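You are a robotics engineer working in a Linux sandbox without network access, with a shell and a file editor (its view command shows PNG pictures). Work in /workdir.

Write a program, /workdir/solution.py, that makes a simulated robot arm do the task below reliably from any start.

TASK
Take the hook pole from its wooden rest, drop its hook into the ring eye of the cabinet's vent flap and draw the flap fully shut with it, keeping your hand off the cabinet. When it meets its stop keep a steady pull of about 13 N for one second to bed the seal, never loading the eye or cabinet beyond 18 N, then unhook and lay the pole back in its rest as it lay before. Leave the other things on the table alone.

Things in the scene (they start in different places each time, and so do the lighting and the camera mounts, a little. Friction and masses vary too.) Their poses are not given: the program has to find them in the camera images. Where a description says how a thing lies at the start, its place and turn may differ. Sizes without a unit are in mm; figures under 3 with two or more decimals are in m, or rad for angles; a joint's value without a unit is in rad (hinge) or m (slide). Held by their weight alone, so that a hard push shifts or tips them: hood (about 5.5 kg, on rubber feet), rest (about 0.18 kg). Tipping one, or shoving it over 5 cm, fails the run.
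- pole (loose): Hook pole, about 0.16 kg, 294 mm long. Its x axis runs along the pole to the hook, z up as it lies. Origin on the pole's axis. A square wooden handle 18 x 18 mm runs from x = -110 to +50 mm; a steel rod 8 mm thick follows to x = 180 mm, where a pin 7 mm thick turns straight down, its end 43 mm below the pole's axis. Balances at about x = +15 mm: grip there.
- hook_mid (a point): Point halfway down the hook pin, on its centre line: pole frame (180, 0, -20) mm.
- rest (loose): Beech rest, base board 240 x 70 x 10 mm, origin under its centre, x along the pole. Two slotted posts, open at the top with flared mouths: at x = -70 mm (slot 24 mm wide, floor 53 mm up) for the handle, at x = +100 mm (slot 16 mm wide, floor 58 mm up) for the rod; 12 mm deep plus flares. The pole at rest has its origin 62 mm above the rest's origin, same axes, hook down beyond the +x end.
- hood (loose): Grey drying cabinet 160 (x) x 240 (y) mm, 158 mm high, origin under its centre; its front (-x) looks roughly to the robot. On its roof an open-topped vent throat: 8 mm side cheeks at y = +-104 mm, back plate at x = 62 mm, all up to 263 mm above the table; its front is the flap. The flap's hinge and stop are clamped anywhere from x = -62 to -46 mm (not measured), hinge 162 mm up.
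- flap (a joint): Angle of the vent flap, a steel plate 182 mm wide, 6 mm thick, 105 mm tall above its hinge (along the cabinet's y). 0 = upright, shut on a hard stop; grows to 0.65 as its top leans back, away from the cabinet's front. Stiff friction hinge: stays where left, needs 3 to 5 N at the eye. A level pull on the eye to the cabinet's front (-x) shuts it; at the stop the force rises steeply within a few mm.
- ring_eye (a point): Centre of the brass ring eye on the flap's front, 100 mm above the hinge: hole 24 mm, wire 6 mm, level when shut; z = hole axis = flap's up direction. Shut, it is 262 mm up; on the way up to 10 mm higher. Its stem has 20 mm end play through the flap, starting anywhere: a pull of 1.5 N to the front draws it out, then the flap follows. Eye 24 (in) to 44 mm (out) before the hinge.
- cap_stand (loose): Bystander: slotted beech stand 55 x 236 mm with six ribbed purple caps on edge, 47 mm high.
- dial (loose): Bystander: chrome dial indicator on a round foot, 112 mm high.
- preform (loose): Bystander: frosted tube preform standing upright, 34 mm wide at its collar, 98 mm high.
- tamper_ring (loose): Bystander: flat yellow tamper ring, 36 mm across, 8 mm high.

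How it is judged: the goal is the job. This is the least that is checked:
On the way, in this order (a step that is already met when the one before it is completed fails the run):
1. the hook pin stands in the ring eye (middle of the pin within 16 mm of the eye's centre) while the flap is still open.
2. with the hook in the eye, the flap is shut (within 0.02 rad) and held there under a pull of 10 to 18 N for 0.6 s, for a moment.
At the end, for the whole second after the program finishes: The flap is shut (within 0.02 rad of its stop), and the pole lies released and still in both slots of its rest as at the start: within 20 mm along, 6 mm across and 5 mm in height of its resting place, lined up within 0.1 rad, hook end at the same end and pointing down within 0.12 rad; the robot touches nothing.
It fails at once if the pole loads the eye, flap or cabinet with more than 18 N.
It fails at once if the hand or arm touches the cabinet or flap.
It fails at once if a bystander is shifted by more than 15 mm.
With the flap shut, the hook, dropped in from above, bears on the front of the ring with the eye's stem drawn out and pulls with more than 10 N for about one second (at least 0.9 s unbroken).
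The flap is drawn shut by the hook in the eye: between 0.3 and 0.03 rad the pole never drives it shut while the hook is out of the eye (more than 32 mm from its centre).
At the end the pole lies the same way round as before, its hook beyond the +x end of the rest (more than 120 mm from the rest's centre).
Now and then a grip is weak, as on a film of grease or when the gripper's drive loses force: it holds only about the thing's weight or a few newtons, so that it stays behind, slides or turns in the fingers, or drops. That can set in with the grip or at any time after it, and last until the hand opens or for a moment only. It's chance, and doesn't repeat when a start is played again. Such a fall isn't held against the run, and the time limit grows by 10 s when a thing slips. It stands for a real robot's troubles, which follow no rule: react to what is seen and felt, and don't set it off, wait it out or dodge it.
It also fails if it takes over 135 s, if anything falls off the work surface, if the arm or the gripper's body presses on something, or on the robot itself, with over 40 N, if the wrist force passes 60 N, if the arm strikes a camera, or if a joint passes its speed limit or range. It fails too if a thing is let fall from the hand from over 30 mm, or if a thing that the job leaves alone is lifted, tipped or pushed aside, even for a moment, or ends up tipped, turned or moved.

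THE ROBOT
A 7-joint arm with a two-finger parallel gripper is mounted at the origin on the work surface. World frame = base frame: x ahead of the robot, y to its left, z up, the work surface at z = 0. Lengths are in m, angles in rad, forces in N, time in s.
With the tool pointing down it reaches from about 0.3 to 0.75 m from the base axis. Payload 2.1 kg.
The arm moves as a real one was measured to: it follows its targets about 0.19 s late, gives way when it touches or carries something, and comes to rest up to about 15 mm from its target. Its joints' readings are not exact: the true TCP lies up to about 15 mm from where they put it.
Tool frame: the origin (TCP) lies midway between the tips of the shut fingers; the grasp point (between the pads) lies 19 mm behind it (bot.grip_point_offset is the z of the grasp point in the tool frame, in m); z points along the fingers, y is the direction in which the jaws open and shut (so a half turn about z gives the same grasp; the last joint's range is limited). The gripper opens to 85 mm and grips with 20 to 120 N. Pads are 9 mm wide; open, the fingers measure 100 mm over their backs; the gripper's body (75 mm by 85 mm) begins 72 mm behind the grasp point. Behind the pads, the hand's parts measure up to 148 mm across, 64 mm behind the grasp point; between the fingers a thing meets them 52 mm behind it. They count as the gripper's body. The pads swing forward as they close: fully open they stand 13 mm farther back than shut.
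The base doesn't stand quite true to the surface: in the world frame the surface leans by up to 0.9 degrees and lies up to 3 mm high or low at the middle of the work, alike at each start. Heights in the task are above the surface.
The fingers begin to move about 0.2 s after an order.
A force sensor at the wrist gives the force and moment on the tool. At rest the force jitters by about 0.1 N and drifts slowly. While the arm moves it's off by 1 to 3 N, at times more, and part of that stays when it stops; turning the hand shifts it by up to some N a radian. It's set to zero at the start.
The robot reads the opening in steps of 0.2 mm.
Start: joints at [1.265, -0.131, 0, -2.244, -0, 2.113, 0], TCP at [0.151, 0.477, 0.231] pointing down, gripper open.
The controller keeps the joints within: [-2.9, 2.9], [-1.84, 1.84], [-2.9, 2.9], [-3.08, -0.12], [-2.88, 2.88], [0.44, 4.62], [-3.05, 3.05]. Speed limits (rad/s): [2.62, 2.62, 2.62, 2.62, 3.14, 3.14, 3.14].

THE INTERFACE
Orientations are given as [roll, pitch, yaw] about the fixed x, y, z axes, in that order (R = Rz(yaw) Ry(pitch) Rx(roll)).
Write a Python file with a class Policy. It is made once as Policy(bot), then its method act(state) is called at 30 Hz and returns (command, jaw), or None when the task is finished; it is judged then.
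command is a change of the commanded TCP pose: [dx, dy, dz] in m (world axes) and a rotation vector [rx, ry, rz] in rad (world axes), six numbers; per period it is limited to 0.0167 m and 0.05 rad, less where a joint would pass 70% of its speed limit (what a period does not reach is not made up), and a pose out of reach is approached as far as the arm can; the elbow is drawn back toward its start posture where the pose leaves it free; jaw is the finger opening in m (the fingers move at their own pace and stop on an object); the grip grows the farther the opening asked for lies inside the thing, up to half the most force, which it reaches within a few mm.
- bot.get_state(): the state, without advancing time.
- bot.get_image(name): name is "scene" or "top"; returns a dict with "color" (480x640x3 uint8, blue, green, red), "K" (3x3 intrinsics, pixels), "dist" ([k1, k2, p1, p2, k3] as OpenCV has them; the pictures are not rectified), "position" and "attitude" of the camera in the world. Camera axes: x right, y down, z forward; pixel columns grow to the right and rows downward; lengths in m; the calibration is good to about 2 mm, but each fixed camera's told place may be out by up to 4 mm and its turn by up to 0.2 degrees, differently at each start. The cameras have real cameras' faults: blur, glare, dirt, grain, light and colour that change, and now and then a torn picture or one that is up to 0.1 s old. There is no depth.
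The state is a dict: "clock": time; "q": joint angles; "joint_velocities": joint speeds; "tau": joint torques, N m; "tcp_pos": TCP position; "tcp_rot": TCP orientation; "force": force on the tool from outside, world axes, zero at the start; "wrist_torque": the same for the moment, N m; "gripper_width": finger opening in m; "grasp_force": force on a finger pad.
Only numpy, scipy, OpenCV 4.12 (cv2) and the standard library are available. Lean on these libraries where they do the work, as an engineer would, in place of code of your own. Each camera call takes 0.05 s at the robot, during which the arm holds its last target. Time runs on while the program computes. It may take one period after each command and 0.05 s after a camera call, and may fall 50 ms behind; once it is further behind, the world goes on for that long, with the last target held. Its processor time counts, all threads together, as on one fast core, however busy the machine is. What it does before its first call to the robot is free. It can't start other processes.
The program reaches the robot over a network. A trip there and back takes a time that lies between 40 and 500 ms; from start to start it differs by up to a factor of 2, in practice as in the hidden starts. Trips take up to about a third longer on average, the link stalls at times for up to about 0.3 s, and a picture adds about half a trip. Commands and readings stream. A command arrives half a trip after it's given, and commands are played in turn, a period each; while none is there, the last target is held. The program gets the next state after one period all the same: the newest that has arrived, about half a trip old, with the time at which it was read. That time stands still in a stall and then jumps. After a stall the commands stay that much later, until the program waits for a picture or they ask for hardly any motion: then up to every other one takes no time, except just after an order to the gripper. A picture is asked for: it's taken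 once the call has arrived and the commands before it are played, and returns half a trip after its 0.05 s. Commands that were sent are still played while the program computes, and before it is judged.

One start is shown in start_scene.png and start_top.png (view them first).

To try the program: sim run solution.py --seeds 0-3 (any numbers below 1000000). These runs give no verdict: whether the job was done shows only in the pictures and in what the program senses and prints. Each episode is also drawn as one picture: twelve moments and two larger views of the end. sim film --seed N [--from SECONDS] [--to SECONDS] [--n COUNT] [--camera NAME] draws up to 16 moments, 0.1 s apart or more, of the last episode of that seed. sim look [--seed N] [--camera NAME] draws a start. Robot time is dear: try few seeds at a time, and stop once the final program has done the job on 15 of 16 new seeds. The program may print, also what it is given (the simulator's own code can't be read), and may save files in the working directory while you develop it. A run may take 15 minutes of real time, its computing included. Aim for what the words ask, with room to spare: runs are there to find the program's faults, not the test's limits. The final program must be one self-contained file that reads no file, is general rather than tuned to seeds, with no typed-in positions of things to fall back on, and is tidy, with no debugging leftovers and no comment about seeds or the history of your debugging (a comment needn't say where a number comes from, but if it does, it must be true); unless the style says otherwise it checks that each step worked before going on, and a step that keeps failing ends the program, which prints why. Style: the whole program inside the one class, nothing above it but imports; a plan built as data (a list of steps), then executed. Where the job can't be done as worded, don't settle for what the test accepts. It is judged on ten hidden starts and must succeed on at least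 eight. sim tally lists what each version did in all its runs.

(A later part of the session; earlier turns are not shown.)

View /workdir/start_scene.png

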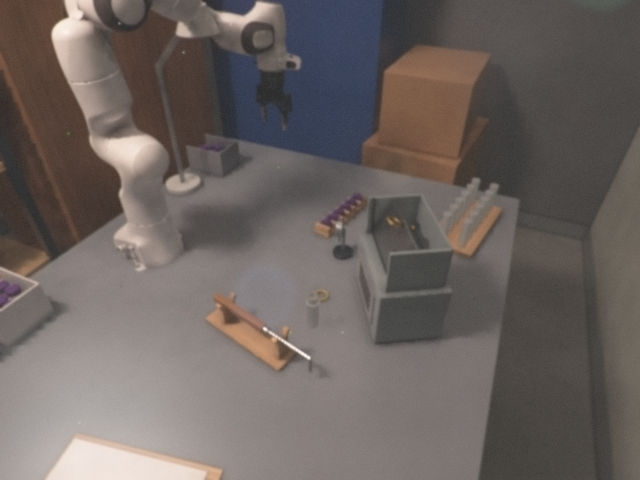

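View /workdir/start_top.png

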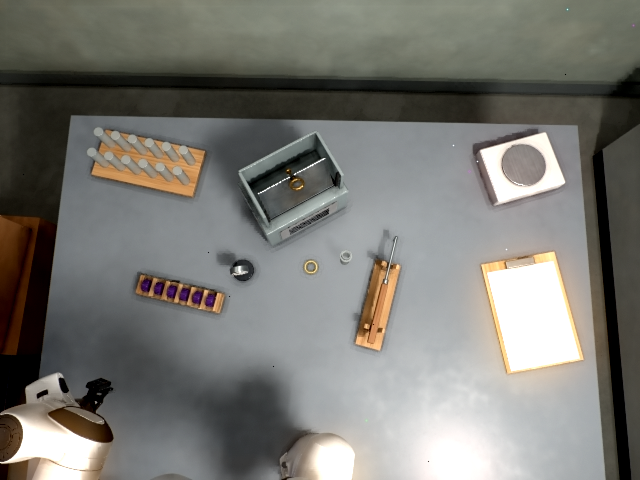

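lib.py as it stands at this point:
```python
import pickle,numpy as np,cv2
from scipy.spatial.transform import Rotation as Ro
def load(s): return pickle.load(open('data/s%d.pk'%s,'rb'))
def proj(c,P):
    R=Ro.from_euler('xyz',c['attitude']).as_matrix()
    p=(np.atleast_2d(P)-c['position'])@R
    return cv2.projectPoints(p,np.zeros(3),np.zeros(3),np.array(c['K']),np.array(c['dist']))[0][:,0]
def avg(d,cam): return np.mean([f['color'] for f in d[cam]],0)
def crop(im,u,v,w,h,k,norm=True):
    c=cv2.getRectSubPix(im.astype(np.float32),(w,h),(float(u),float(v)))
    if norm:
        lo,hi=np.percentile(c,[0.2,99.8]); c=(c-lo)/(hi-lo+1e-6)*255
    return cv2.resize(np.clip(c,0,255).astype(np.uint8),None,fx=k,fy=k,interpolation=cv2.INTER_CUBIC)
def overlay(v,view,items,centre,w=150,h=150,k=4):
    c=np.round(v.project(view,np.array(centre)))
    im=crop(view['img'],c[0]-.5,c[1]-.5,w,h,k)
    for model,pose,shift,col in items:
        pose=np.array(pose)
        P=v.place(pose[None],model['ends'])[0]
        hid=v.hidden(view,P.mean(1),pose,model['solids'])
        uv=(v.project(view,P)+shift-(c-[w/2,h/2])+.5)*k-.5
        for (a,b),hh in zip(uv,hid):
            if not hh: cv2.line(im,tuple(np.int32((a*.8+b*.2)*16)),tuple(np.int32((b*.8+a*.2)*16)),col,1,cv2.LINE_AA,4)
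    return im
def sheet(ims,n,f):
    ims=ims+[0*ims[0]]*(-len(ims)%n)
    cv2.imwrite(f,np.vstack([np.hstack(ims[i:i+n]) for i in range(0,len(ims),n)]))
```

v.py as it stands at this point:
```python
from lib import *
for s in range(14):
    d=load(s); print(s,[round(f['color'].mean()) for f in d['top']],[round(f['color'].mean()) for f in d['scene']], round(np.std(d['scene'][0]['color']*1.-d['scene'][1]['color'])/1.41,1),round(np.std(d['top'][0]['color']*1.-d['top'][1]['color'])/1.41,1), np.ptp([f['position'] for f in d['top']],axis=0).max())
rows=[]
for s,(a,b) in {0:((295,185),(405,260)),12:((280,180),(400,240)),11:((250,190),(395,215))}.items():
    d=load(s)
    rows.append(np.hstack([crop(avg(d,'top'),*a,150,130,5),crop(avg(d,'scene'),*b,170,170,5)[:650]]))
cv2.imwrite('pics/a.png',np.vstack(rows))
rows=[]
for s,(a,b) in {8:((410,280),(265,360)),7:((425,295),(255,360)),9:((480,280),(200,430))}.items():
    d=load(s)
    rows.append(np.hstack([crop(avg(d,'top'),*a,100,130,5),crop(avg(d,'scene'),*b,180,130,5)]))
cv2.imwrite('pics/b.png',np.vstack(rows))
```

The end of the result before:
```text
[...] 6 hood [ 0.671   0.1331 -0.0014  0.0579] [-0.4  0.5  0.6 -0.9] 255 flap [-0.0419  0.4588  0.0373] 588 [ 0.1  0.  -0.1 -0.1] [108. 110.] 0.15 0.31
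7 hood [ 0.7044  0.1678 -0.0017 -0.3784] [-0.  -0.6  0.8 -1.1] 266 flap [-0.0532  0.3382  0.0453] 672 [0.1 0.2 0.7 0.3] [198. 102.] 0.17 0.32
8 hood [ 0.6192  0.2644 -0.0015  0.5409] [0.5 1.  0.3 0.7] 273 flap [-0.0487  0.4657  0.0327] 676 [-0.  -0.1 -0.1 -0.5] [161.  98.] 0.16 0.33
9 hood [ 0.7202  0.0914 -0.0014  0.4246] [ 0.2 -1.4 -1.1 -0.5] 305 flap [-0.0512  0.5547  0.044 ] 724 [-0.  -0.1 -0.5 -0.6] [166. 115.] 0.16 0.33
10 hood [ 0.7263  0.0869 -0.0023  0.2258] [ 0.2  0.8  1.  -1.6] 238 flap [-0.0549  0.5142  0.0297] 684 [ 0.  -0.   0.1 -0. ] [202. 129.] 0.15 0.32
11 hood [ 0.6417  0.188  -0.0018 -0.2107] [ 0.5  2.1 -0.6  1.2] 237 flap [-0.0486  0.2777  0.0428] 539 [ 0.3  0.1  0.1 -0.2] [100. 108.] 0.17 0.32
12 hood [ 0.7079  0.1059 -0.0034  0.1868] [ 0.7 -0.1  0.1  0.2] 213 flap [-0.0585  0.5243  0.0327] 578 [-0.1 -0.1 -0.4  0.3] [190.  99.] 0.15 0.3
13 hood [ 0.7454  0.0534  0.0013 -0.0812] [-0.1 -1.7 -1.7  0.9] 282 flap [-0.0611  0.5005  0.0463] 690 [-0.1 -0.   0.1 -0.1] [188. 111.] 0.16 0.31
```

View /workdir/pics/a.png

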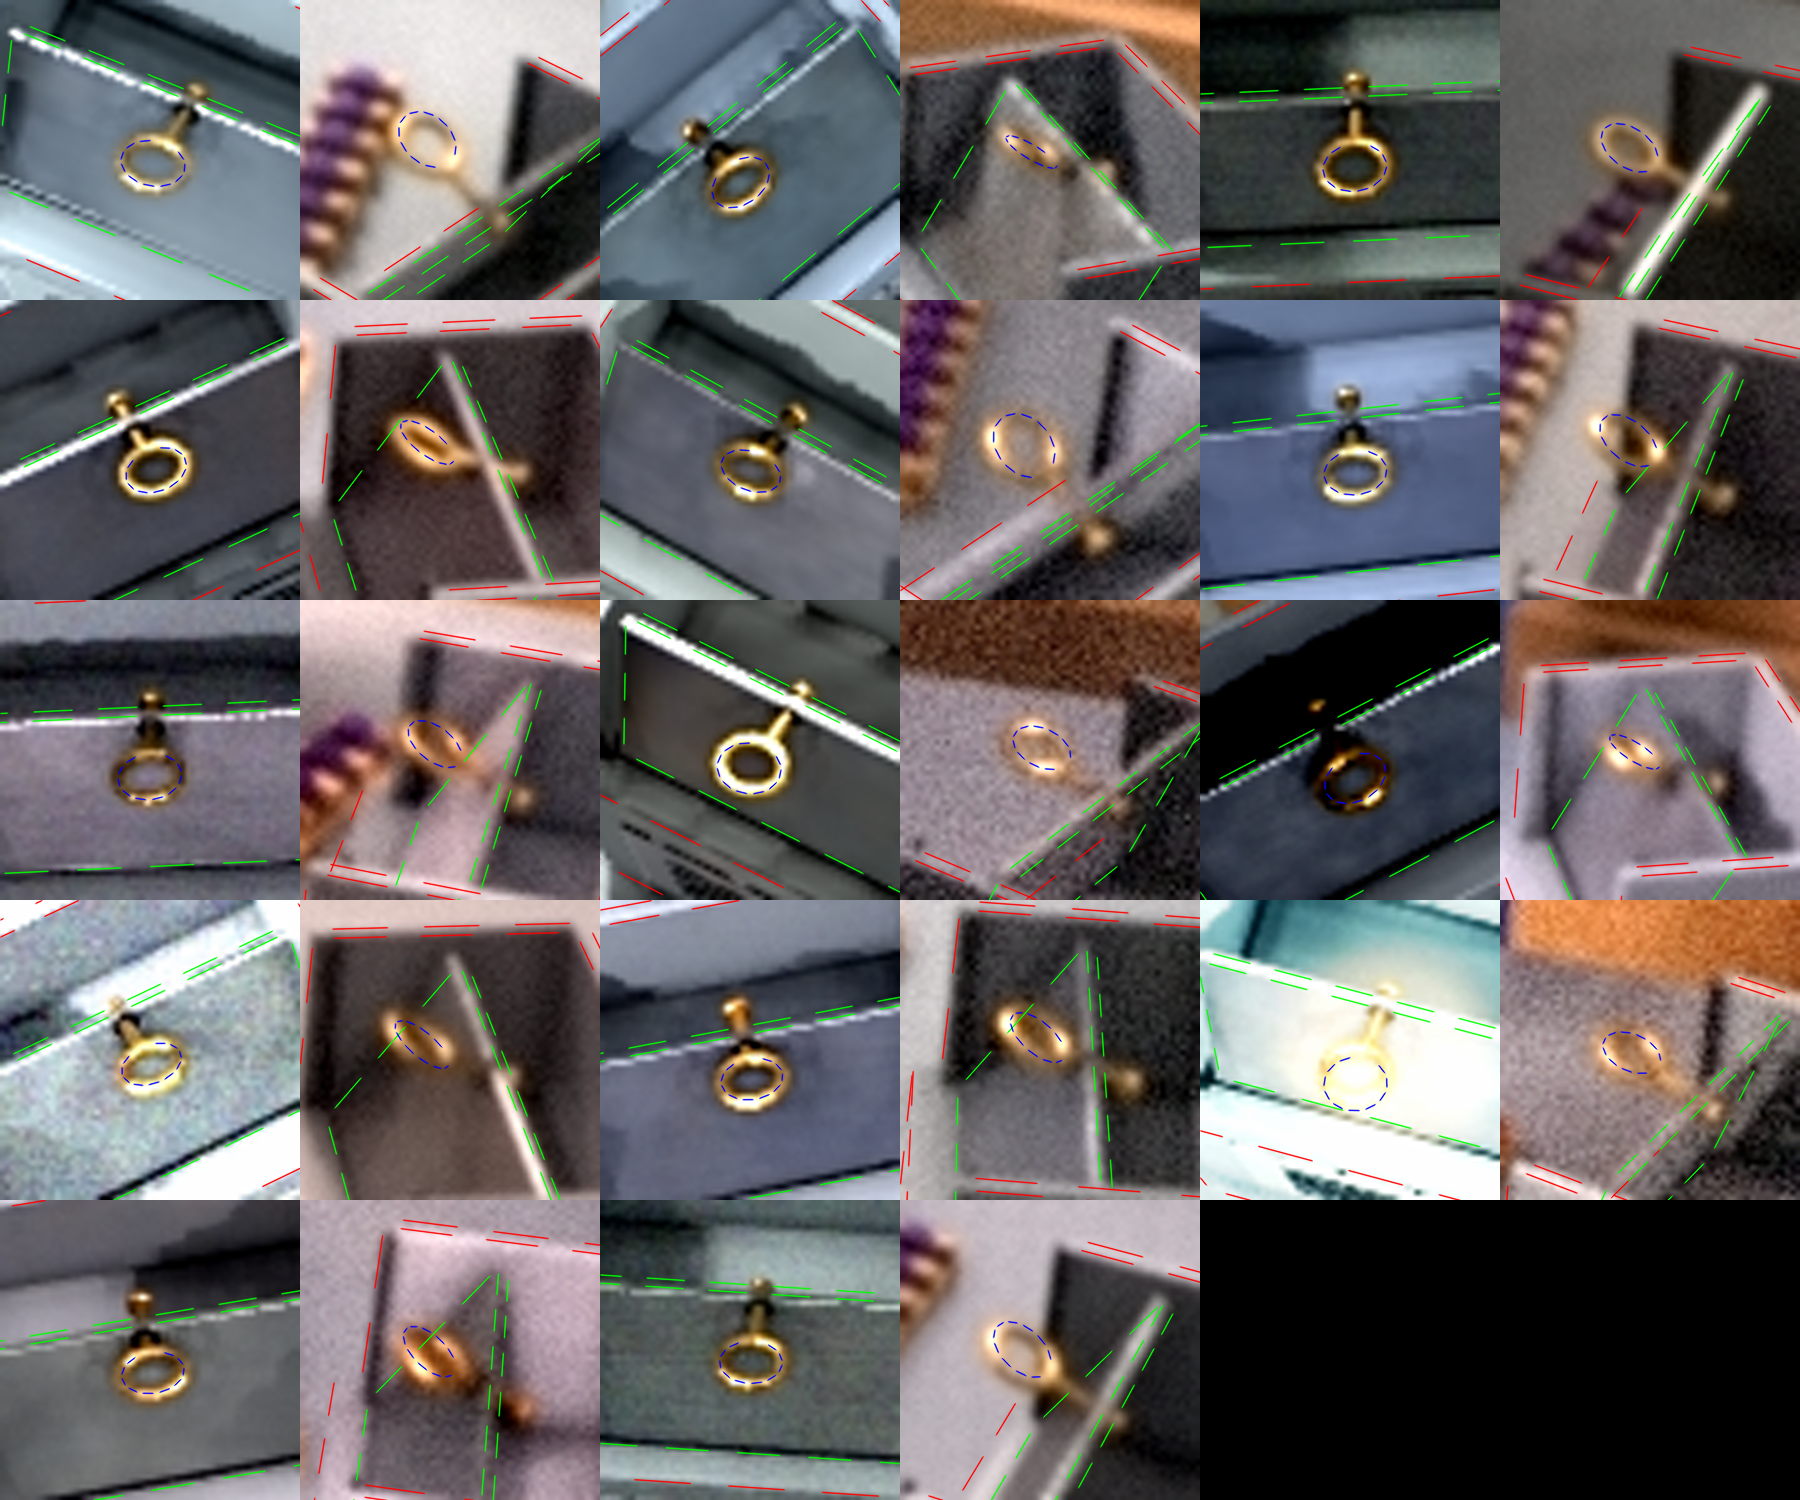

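```bash
cd /workdir; mkdir -p log; cat > exp_tail.py <<'E'
import pickle
class Policy(V):
    def __init__(s,bot):
        V.__init__(s); s.build_models(); s.bot=bot; s.g=s.run(); s.jaw=.085; s.log=[]; s.pics=[]; s.tag=''
    def act(s,st):
        s.st=st
        try: c=next(s.g)
        except StopIteration:
            pickle.dump(dict(log=s.log,pics=s.pics,info=s.info),open('/workdir/log/e_%04d.pk'%(s.info['rest'][0][0]*1e4),'wb')); return None
        s.log.append(dict(st,cmd=s.p.copy(),cmdR=s.R.as_rotvec(),jaw=s.jaw,tag=s.tag))
        return c,s.jaw
    def look(s,n=3):
        fr={c:[] for c in('top','scene')}
        for i in range(n):
            for c in fr: fr[c].append(s.bot.get_image(c))
        s.pics.append((s.tag,fr,s.bot.get_state()))
        return [s.make_view(fr[c]) for c in fr]
    def to(s,p,R):
        c=np.r_[p-s.p,(R*s.R.inv()).as_rotvec()]; s.p=p.copy(); s.R=R; return c
    def wait(s,t):
        for _ in range(int(t*30)): yield np.zeros(6)
    def move(s,p,R=None,v=.2):
        R=s.R if R is None else R
        p0,R0=s.p.copy(),s.R; w=(R*R0.inv()).as_rotvec()
        n=int(30*max(.4,1.5*np.linalg.norm(p-p0)/v,1.5*np.linalg.norm(w)/.8))
        for i in range(1,n+1):
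            u=i/n;u=u*u*(3-2*u)
            yield s.to(p0+u*(p-p0),Rotation.from_rotvec(u*w)*R0)
    def settle(s,p,R,n=3):
        for i in range(n):
            yield from s.wait(.8)
            e=p-s.st['tcp_pos']; w=(R*Rotation.from_euler('xyz',s.st['tcp_rot']).inv()).as_rotvec()
            print(s.tag,np.round(e*1e3,1),np.round(w,3),np.round(s.st['force'],2))
            if i<n-1: yield from s.move(s.p+e,Rotation.from_rotvec(w)*s.R)
    def run(s):
        s.p=s.st['tcp_pos'].copy(); s.R=Rotation.from_euler('xyz',s.st['tcp_rot'])
        W=s.look(4)
        def rect(x0,x1,y0,y1): return [(x0,y0,x1,y0),(x0,y1,x1,y1),(x0,y0,x0,y1),(x1,y0,x1,y1)]
        h=s.search(W,[(.263,[(-62,104,62,104),(-62,-104,62,-104),(62,-104,62,104)]),(.158,rect(-80,80,-120,120)[:3])],np.arange(-1,1.01,.07),[0],1)
        r=s.search(W,[(.008,rect(-120,120,-35,35)),(.064,[(-110,0,180,0)])],np.arange(-1,1.01,.07),[1,2],3)
        hp,hs,_=s.fit_body(W,s.hood_model,h[0]); f,_,rs,_=s.fit_flap(W,hp,hs)
        rest=max((s.fit_body(W,s.rest_model,c) for c in r),key=lambda a:a[2]); rp=rest[0]
        ring=s.flap_poses(hp,f[None])[1][0]
        s.info=dict(rest=rest,hood=hp,hs=hs,f=f,rs=rs,ring=ring); print(rp,ring)
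        def hand(p,yaw):
            R=Rotation.from_euler('xyz',[np.pi,-.25,yaw]); return p+R.apply([0,0,.0187]),R
        ax=np.array([np.cos(rp[5]),np.sin(rp[5]),0]); Z=np.array([0,0,1.])
        g,R=hand(rp[:3]+.015*ax+.062*Z,rp[5])
        s.tag='go'
        yield from s.move(np.array([.38,.15,.4]),Rotation.from_euler('xyz',[np.pi,-.1,.5]),.3)
        yield from s.move(np.array([g[0],g[1],.35]),R,.3)
        s.tag='above';yield from s.move(g+.06*Z); yield from s.settle(g+.06*Z,R)
        s.tag='down';yield from s.move(s.p-.06*Z,v=.08); yield from s.settle(g,R)
        s.look(2)
        s.tag='close'; s.jaw=.055; yield from s.wait(1.)
        while s.jaw>.012:
            s.jaw-=.012/30; yield from s.wait(.04)
        s.jaw=0; yield from s.wait(1); s.look(2); c0=s.p.copy(); R0=s.R
        s.tag='lift';yield from s.move(s.p+.06*Z,v=.08); yield from s.settle(g+.06*Z,R,1); s.look(3)
        s.tag='carry';yield from s.move(np.array([s.p[0],s.p[1],.36]))
        a2=np.array([np.cos(hp[5]),np.sin(hp[5]),0])
        g2,R2=hand(ring[:3]-.165*a2+.08*Z,hp[5])
        yield from s.move(g2,R2); s.tag='hover'; yield from s.settle(g2,R2); s.look(3)
        for tag,d,v in(('z-',-.012*Z,.01),('x-',-.03*a2,.015),('x-slow',-.012*a2,.004),('x+',.01*a2,.01),('z+',.02*Z,.02)):
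            s.tag=tag; yield from s.move(s.p+d,v=v*1.5); yield from s.wait(1)
        s.look(2)
        s.tag='back';yield from s.move(np.array([c0[0],c0[1],.36]),R0); yield from s.move(c0+.05*Z); yield from s.settle(g+.05*Z,R); s.look(2)
        s.tag='lay';yield from s.move(s.p-.05*Z,v=.03); yield from s.settle(g,R,1)
        s.tag='open';s.jaw=.06; yield from s.wait(1); yield from s.move(s.p+.1*Z);yield from s.wait(.6); s.look(2)
E
cat vis.py exp_tail.py > exp.py; time sim run exp.py --seeds 0,1,11 || sim run exp.py --seeds 0-2; ls log pics
```

```text
seed 0: ran (80.86 s, 1.44 s of it while the program computed)
  peaks (forces smoothed over 0.04 s; joint_speed as a share of its limit): {'wrist_N': 3.19, 'joint_speed': 0.21}
  printed:
    [ 4.54718752e-01 -2.89455893e-01  2.09816431e-04  0.00000000e+00
      0.00000000e+00  6.65023693e-02] [ 0.63608938  0.106176    0.27097568 -0.          0.51348558 -0.42512148]
    above [ 3.6 -4.5  2.5] [-0.009 -0.02   0.003] [ 0.59 -0.42 -0.05]
    above [-0.1  0.   1.1] [-0.001  0.     0.001] [ 0.32 -0.4   0.15]
    above [-1.4 -0.7  1.1] [-0.006  0.006  0.002] [ 0.13 -0.36  0.21]
    down [ 1.4 -1.3 -2.5] [ 0.     0.002 -0.002] [-0.07 -0.52  0.32]
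    down [ 0.2 -1.7 -1.7] [-0.005  0.008  0.001] [ 0.02 -0.74 -0.1 ]
    down [ 0.6 -0.1  0. ] [ 0.001  0.003 -0.012] [ 0.3  -0.26  0.15]
    lift [-6.9  4.7  8.8] [ 0.013  0.018 -0.007] [ 0.73 -0.25 -1.85]
    hover [ 3.9 -0.3  8.6] [-0.004 -0.003 -0.009] [ 0.33 -0.61 -1.5 ]
    hover [-0.8 -0.7  0. ] [-0.004  0.002 -0.001] [ 0.15 -0.46 -1.6 ]
    hover [ 0.2 -0.3  0.3] [-0.001 -0.001 -0.   ] [ 0.52 -0.47 -1.54]
    back [0.6 1.7 7. ] [ 0.004 -0.017 -0.001] [ 0.54 -0.27 -1.49]
    back [-2.9  2.1  3.4] [-0.001  0.     0.003] [ 0.24 -0.41 -1.5 ]
    back [-4.1  0.6 -0.6] [-0.005  0.01   0.003] [ 0.49 -0.42 -1.64]
    lay [  1.3  -0.1 -11.8] [ 0.001  0.01  -0.001] [-0.74 -0.66  1.7 ]
seed 1: ran (72.83 s, 1.47 s of it while the program computed)
  peaks (forces smoothed over 0.04 s; joint_speed as a share of its limit): {'wrist_N': 2.83, 'joint_speed': 0.19}
  printed:
    [ 0.49727111 -0.16188435 -0.00366491  0.          0.          0.05026366] [ 0.60452683  0.21522648  0.26268121 -0.          0.53288164  0.67535656]
    above [ 4.4 -3.   2.4] [-0.003 -0.021  0.004] [-0.32  0.35  0.09]
    above [-0.1 -0.1  0.2] [-0.    -0.    -0.001] [-0.2  -0.1  -0.26]
    above [-0.5 -0.4  0.2] [-0.004  0.002 -0.   ] [-0.39  0.1   0.18]
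    down [ 1.8 -1.3 -1.5] [-0.003  0.003 -0.   ] [-0.49 -0.06 -0.11]
    down [ 0.8 -1.2 -1.7] [-0.006  0.006 -0.001] [-0.63  0.02 -0.04]
    down [0.2 0.6 0.1] [ 0.003 -0.    -0.01 ] [-0.37  0.34 -0.05]
    lift [-7.9  2.8  9.2] [ 0.008  0.017 -0.007] [-0.05 -0.27 -2.18]
    hover [2.9 1.2 6.8] [ 0.013 -0.028  0.009] [ 0.03 -0.46 -2.11]
    hover [-1.3 -3.   1.3] [-0.012 -0.007  0.   ] [-0.15 -0.27 -2.36]
    hover [ 0.2 -0.5  0. ] [-0.004  0.001 -0.012] [-0.08  0.04 -1.98]
    back [-0.2  1.9  7. ] [ 0.008 -0.016  0.001] [-0.5  -0.   -2.08]
    back [-3.   1.3  4. ] [ 0.001 -0.002 -0.   ] [-0.46 -0.02 -1.87]
    back [-3.   0.8 -0.4] [0.    0.005 0.   ] [-0.18  0.13 -2.12]
    lay [  1.6  -0.5 -11.6] [-0.004  0.011  0.001] [-1.32 -0.41  1.18]
seed 11: ran (82.23 s, 1.43 s of it while the program computed)
  peaks (forces smoothed over 0.04 s; joint_speed as a share of its limit): {'wrist_N': 2.23, 'joint_speed': 0.19}
  printed:
    [ 0.43038539 -0.3119288  -0.00115636  0.          0.         -0.13065239] [ 0.58035326  0.20062478  0.26845252 -0.          0.30606553 -0.20309947]
    above [ 3.5 -4.9  2.5] [-0.01  -0.019  0.003] [-0.09 -0.01  0.33]
    above [ 0.3 -0.   0.7] [ 0.    -0.001 -0.001] [-0.31  0.   -0.13]
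    above [-0.7 -0.6  0.7] [-0.004  0.004  0.   ] [-0.21  0.27  0.49]
    down [ 0.9 -1.6 -2.1] [-0.002  0.003 -0.001] [-0.33 -0.12  0.06]
    down [-0.1 -1.7 -1.8] [-0.006  0.01   0.002] [-0.02 -0.15 -0.13]
    down [0.7 0.1 0.1] [ 0.003  0.    -0.013] [-0.05  0.14  0.12]
    lift [-6.7  5.5  8. ] [ 0.016  0.016 -0.009] [-0.27  0.23 -1.1 ]
    hover [4.9 2.1 7.6] [ 0.002 -0.008 -0.006] [-0.12 -0.16 -1.11]
    hover [-1.2 -1.2  0.1] [-0.005  0.004 -0.002] [-0.41  0.22 -1.23]
    hover [-1.1 -1.3  0.3] [-0.005  0.004 -0.002] [-0.32 -0.16 -1.11]
    back [0.4 2.1 5.9] [ 0.004 -0.017 -0.002] [-0.31  0.23 -0.76]
    back [-2.3  2.6  4. ] [ 0.001 -0.003  0.   ] [-0.74 -0.07 -1.35]
    back [-3.2  1.2 -0.7] [-0.001  0.008  0.001] [-0.36  0.02 -0.82]
    lay [  1.1  -1.8 -11.3] [-0.002  0.012 -0.001] [-1.33  0.06  2.13]
seed 0 drawn, picture: /workdir/pics/film_17_0.png
seed 1 drawn, picture: /workdir/pics/film_17_1.png
seed 11 drawn, picture: /workdir/pics/film_17_11.png
3 run
log:
e_4303.pk
e_4547.pk
e_4972.pk

pics:
a.png
a2.png
b.png
film_17_0.png
film_17_1.png
film_17_11.png
look_1.png
m_scene0.png
m_scene1.png
m_top0.png
m_top1.png

real	2m30.802s
user	0m0.046s
sys	0m0.016s
```

View /workdir/pics/film_17_0.png

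```bash
cd /workdir; python3 -c "import matplotlib" ; cat >> lib.py <<'E'
def plot(series,t,tags,f,W=1900,H=230):
    rows=[]
    for name,y in series:
        y=np.asarray(y,float).reshape(len(t),-1); im=np.full((H,W,3),255,np.uint8)
        lo,hi=y.min(),y.max()+1e-9; X=50+(t-t[0])/(t[-1]-t[0])*(W-60)
        step=10**np.floor(np.log10((hi-lo)/2)); step*= 1 if (hi-lo)/step<8 else 2
        for g in np.arange(np.ceil(lo/step)*step,hi,step):
            yy=int(H-8-(g-lo)/(hi-lo)*(H-16)); cv2.line(im,(50,yy),(W,yy),(225,)*3); cv2.putText(im,'%.3g'%(g+0 if abs(g)>1e-9 else 0),(0,yy+4),0,.4,(0,0,0))
        k=0
        for i in range(len(t)):
            if i==0 or tags[i]!=tags[i-1]:
                k+=1;cv2.line(im,(int(X[i]),0),(int(X[i]),H),(190,)*3); cv2.putText(im,'%s %.1f'%(tags[i],t[i]),(int(X[i]),12+12*(k%3)),0,.4,(90,)*3)
        for c,col in zip(y.T,[(0,0,220),(0,150,0),(220,0,0),(0,150,200),(150,0,150),(150,150,0),(0,0,0)]):
            cv2.polylines(im,[np.int32(np.c_[X,H-8-(c-lo)/(hi-lo)*(H-16)])],False,col,1,cv2.LINE_AA)
        cv2.putText(im,name,(60,H-10),0,.6,(0,0,0),2); rows.append(im)
    cv2.imwrite(f,np.vstack(rows))
E
cat > p1.py <<'E'
from lib import *
import sys
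d=pickle.load(open('log/e_4547.pk','rb')); L=d['log']
L=[l for l in L if l['tag']!='go']
g=lambda k:np.array([l[k] for l in L])
t=g('clock')
e=(Ro.from_rotvec(g('cmdR'))*Ro.from_euler('xyz',g('tcp_rot')).inv()).as_rotvec()
plot([('cmd-tcp mm',np.clip((g('cmd')-g('tcp_pos'))*1e3,-20,20)),('rot err',np.clip(e,-.05,.05)),('force',g('force')),('torque',g('wrist_torque')),('width',np.c_[g('gripper_width'),g('jaw')]*1e3),('grasp',np.arcsinh(g('grasp_force')))],t,g('tag'),'pics/a.png',H=280)
ims=[]
for f in ('4547','4972','4303'):
    d=pickle.load(open('log/e_%s.pk'%f,'rb'))
    for i in (1,3,4):
        tag,fr,st=d['pics'][i]
        for c in fr:
            u=proj(fr[c][0],st['tcp_pos']+[.04,0,.02])[0]
            ims.append(crop(avg(fr,c),*u,160,160,2))
    print(d['pics'][4][2]['q'].round(2),d['pics'][1][2]['q'].round(2))
sheet(ims,6,'pics/b.png')
E
python3 p1.py
```

View /workdir/pics/a.png

View /workdir/pics/b.png

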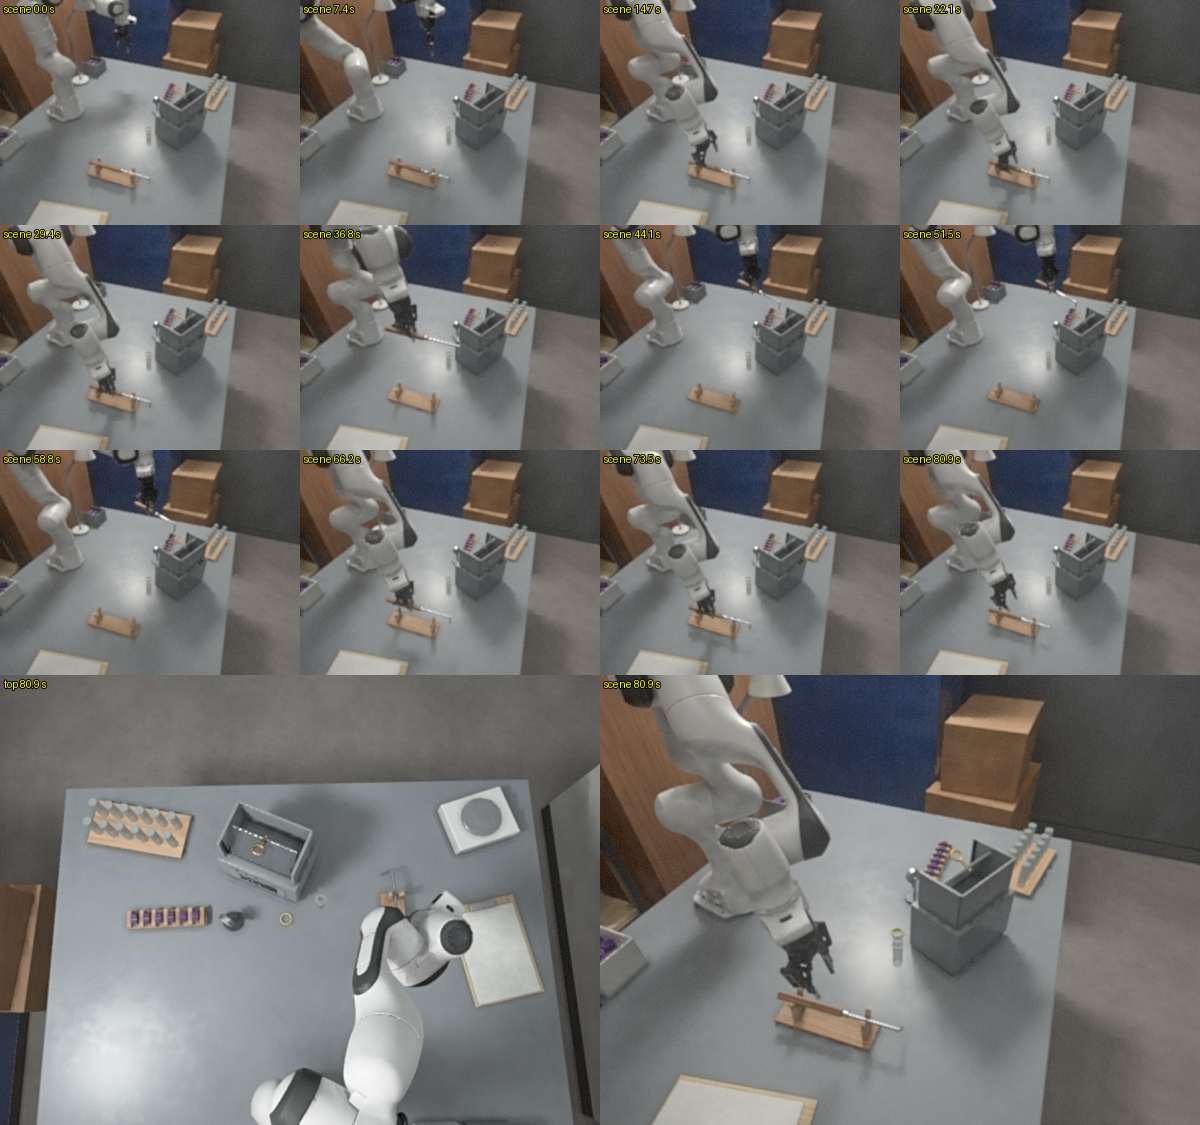

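```text
[ 0.19 -0.29  0.21 -2.19 -0.14  2.08  0.88] [-0.66  0.25  0.09 -2.39  0.42  2.82 -1.03]
[ 0.16 -0.4   0.02 -2.34  0.16  2.15 -0.59] [-0.38  0.22  0.08 -2.47  0.32  2.92 -0.66]
[ 0.36 -0.41  0.21 -2.32 -0.1   2.1   0.8 ] [-0.7   0.23  0.09 -2.43  0.37  2.87 -0.85]
Traceback (most recent call last):
  File "<string>", line 1, in <module>
    import matplotlib
ModuleNotFoundError: No module named 'matplotlib'
```

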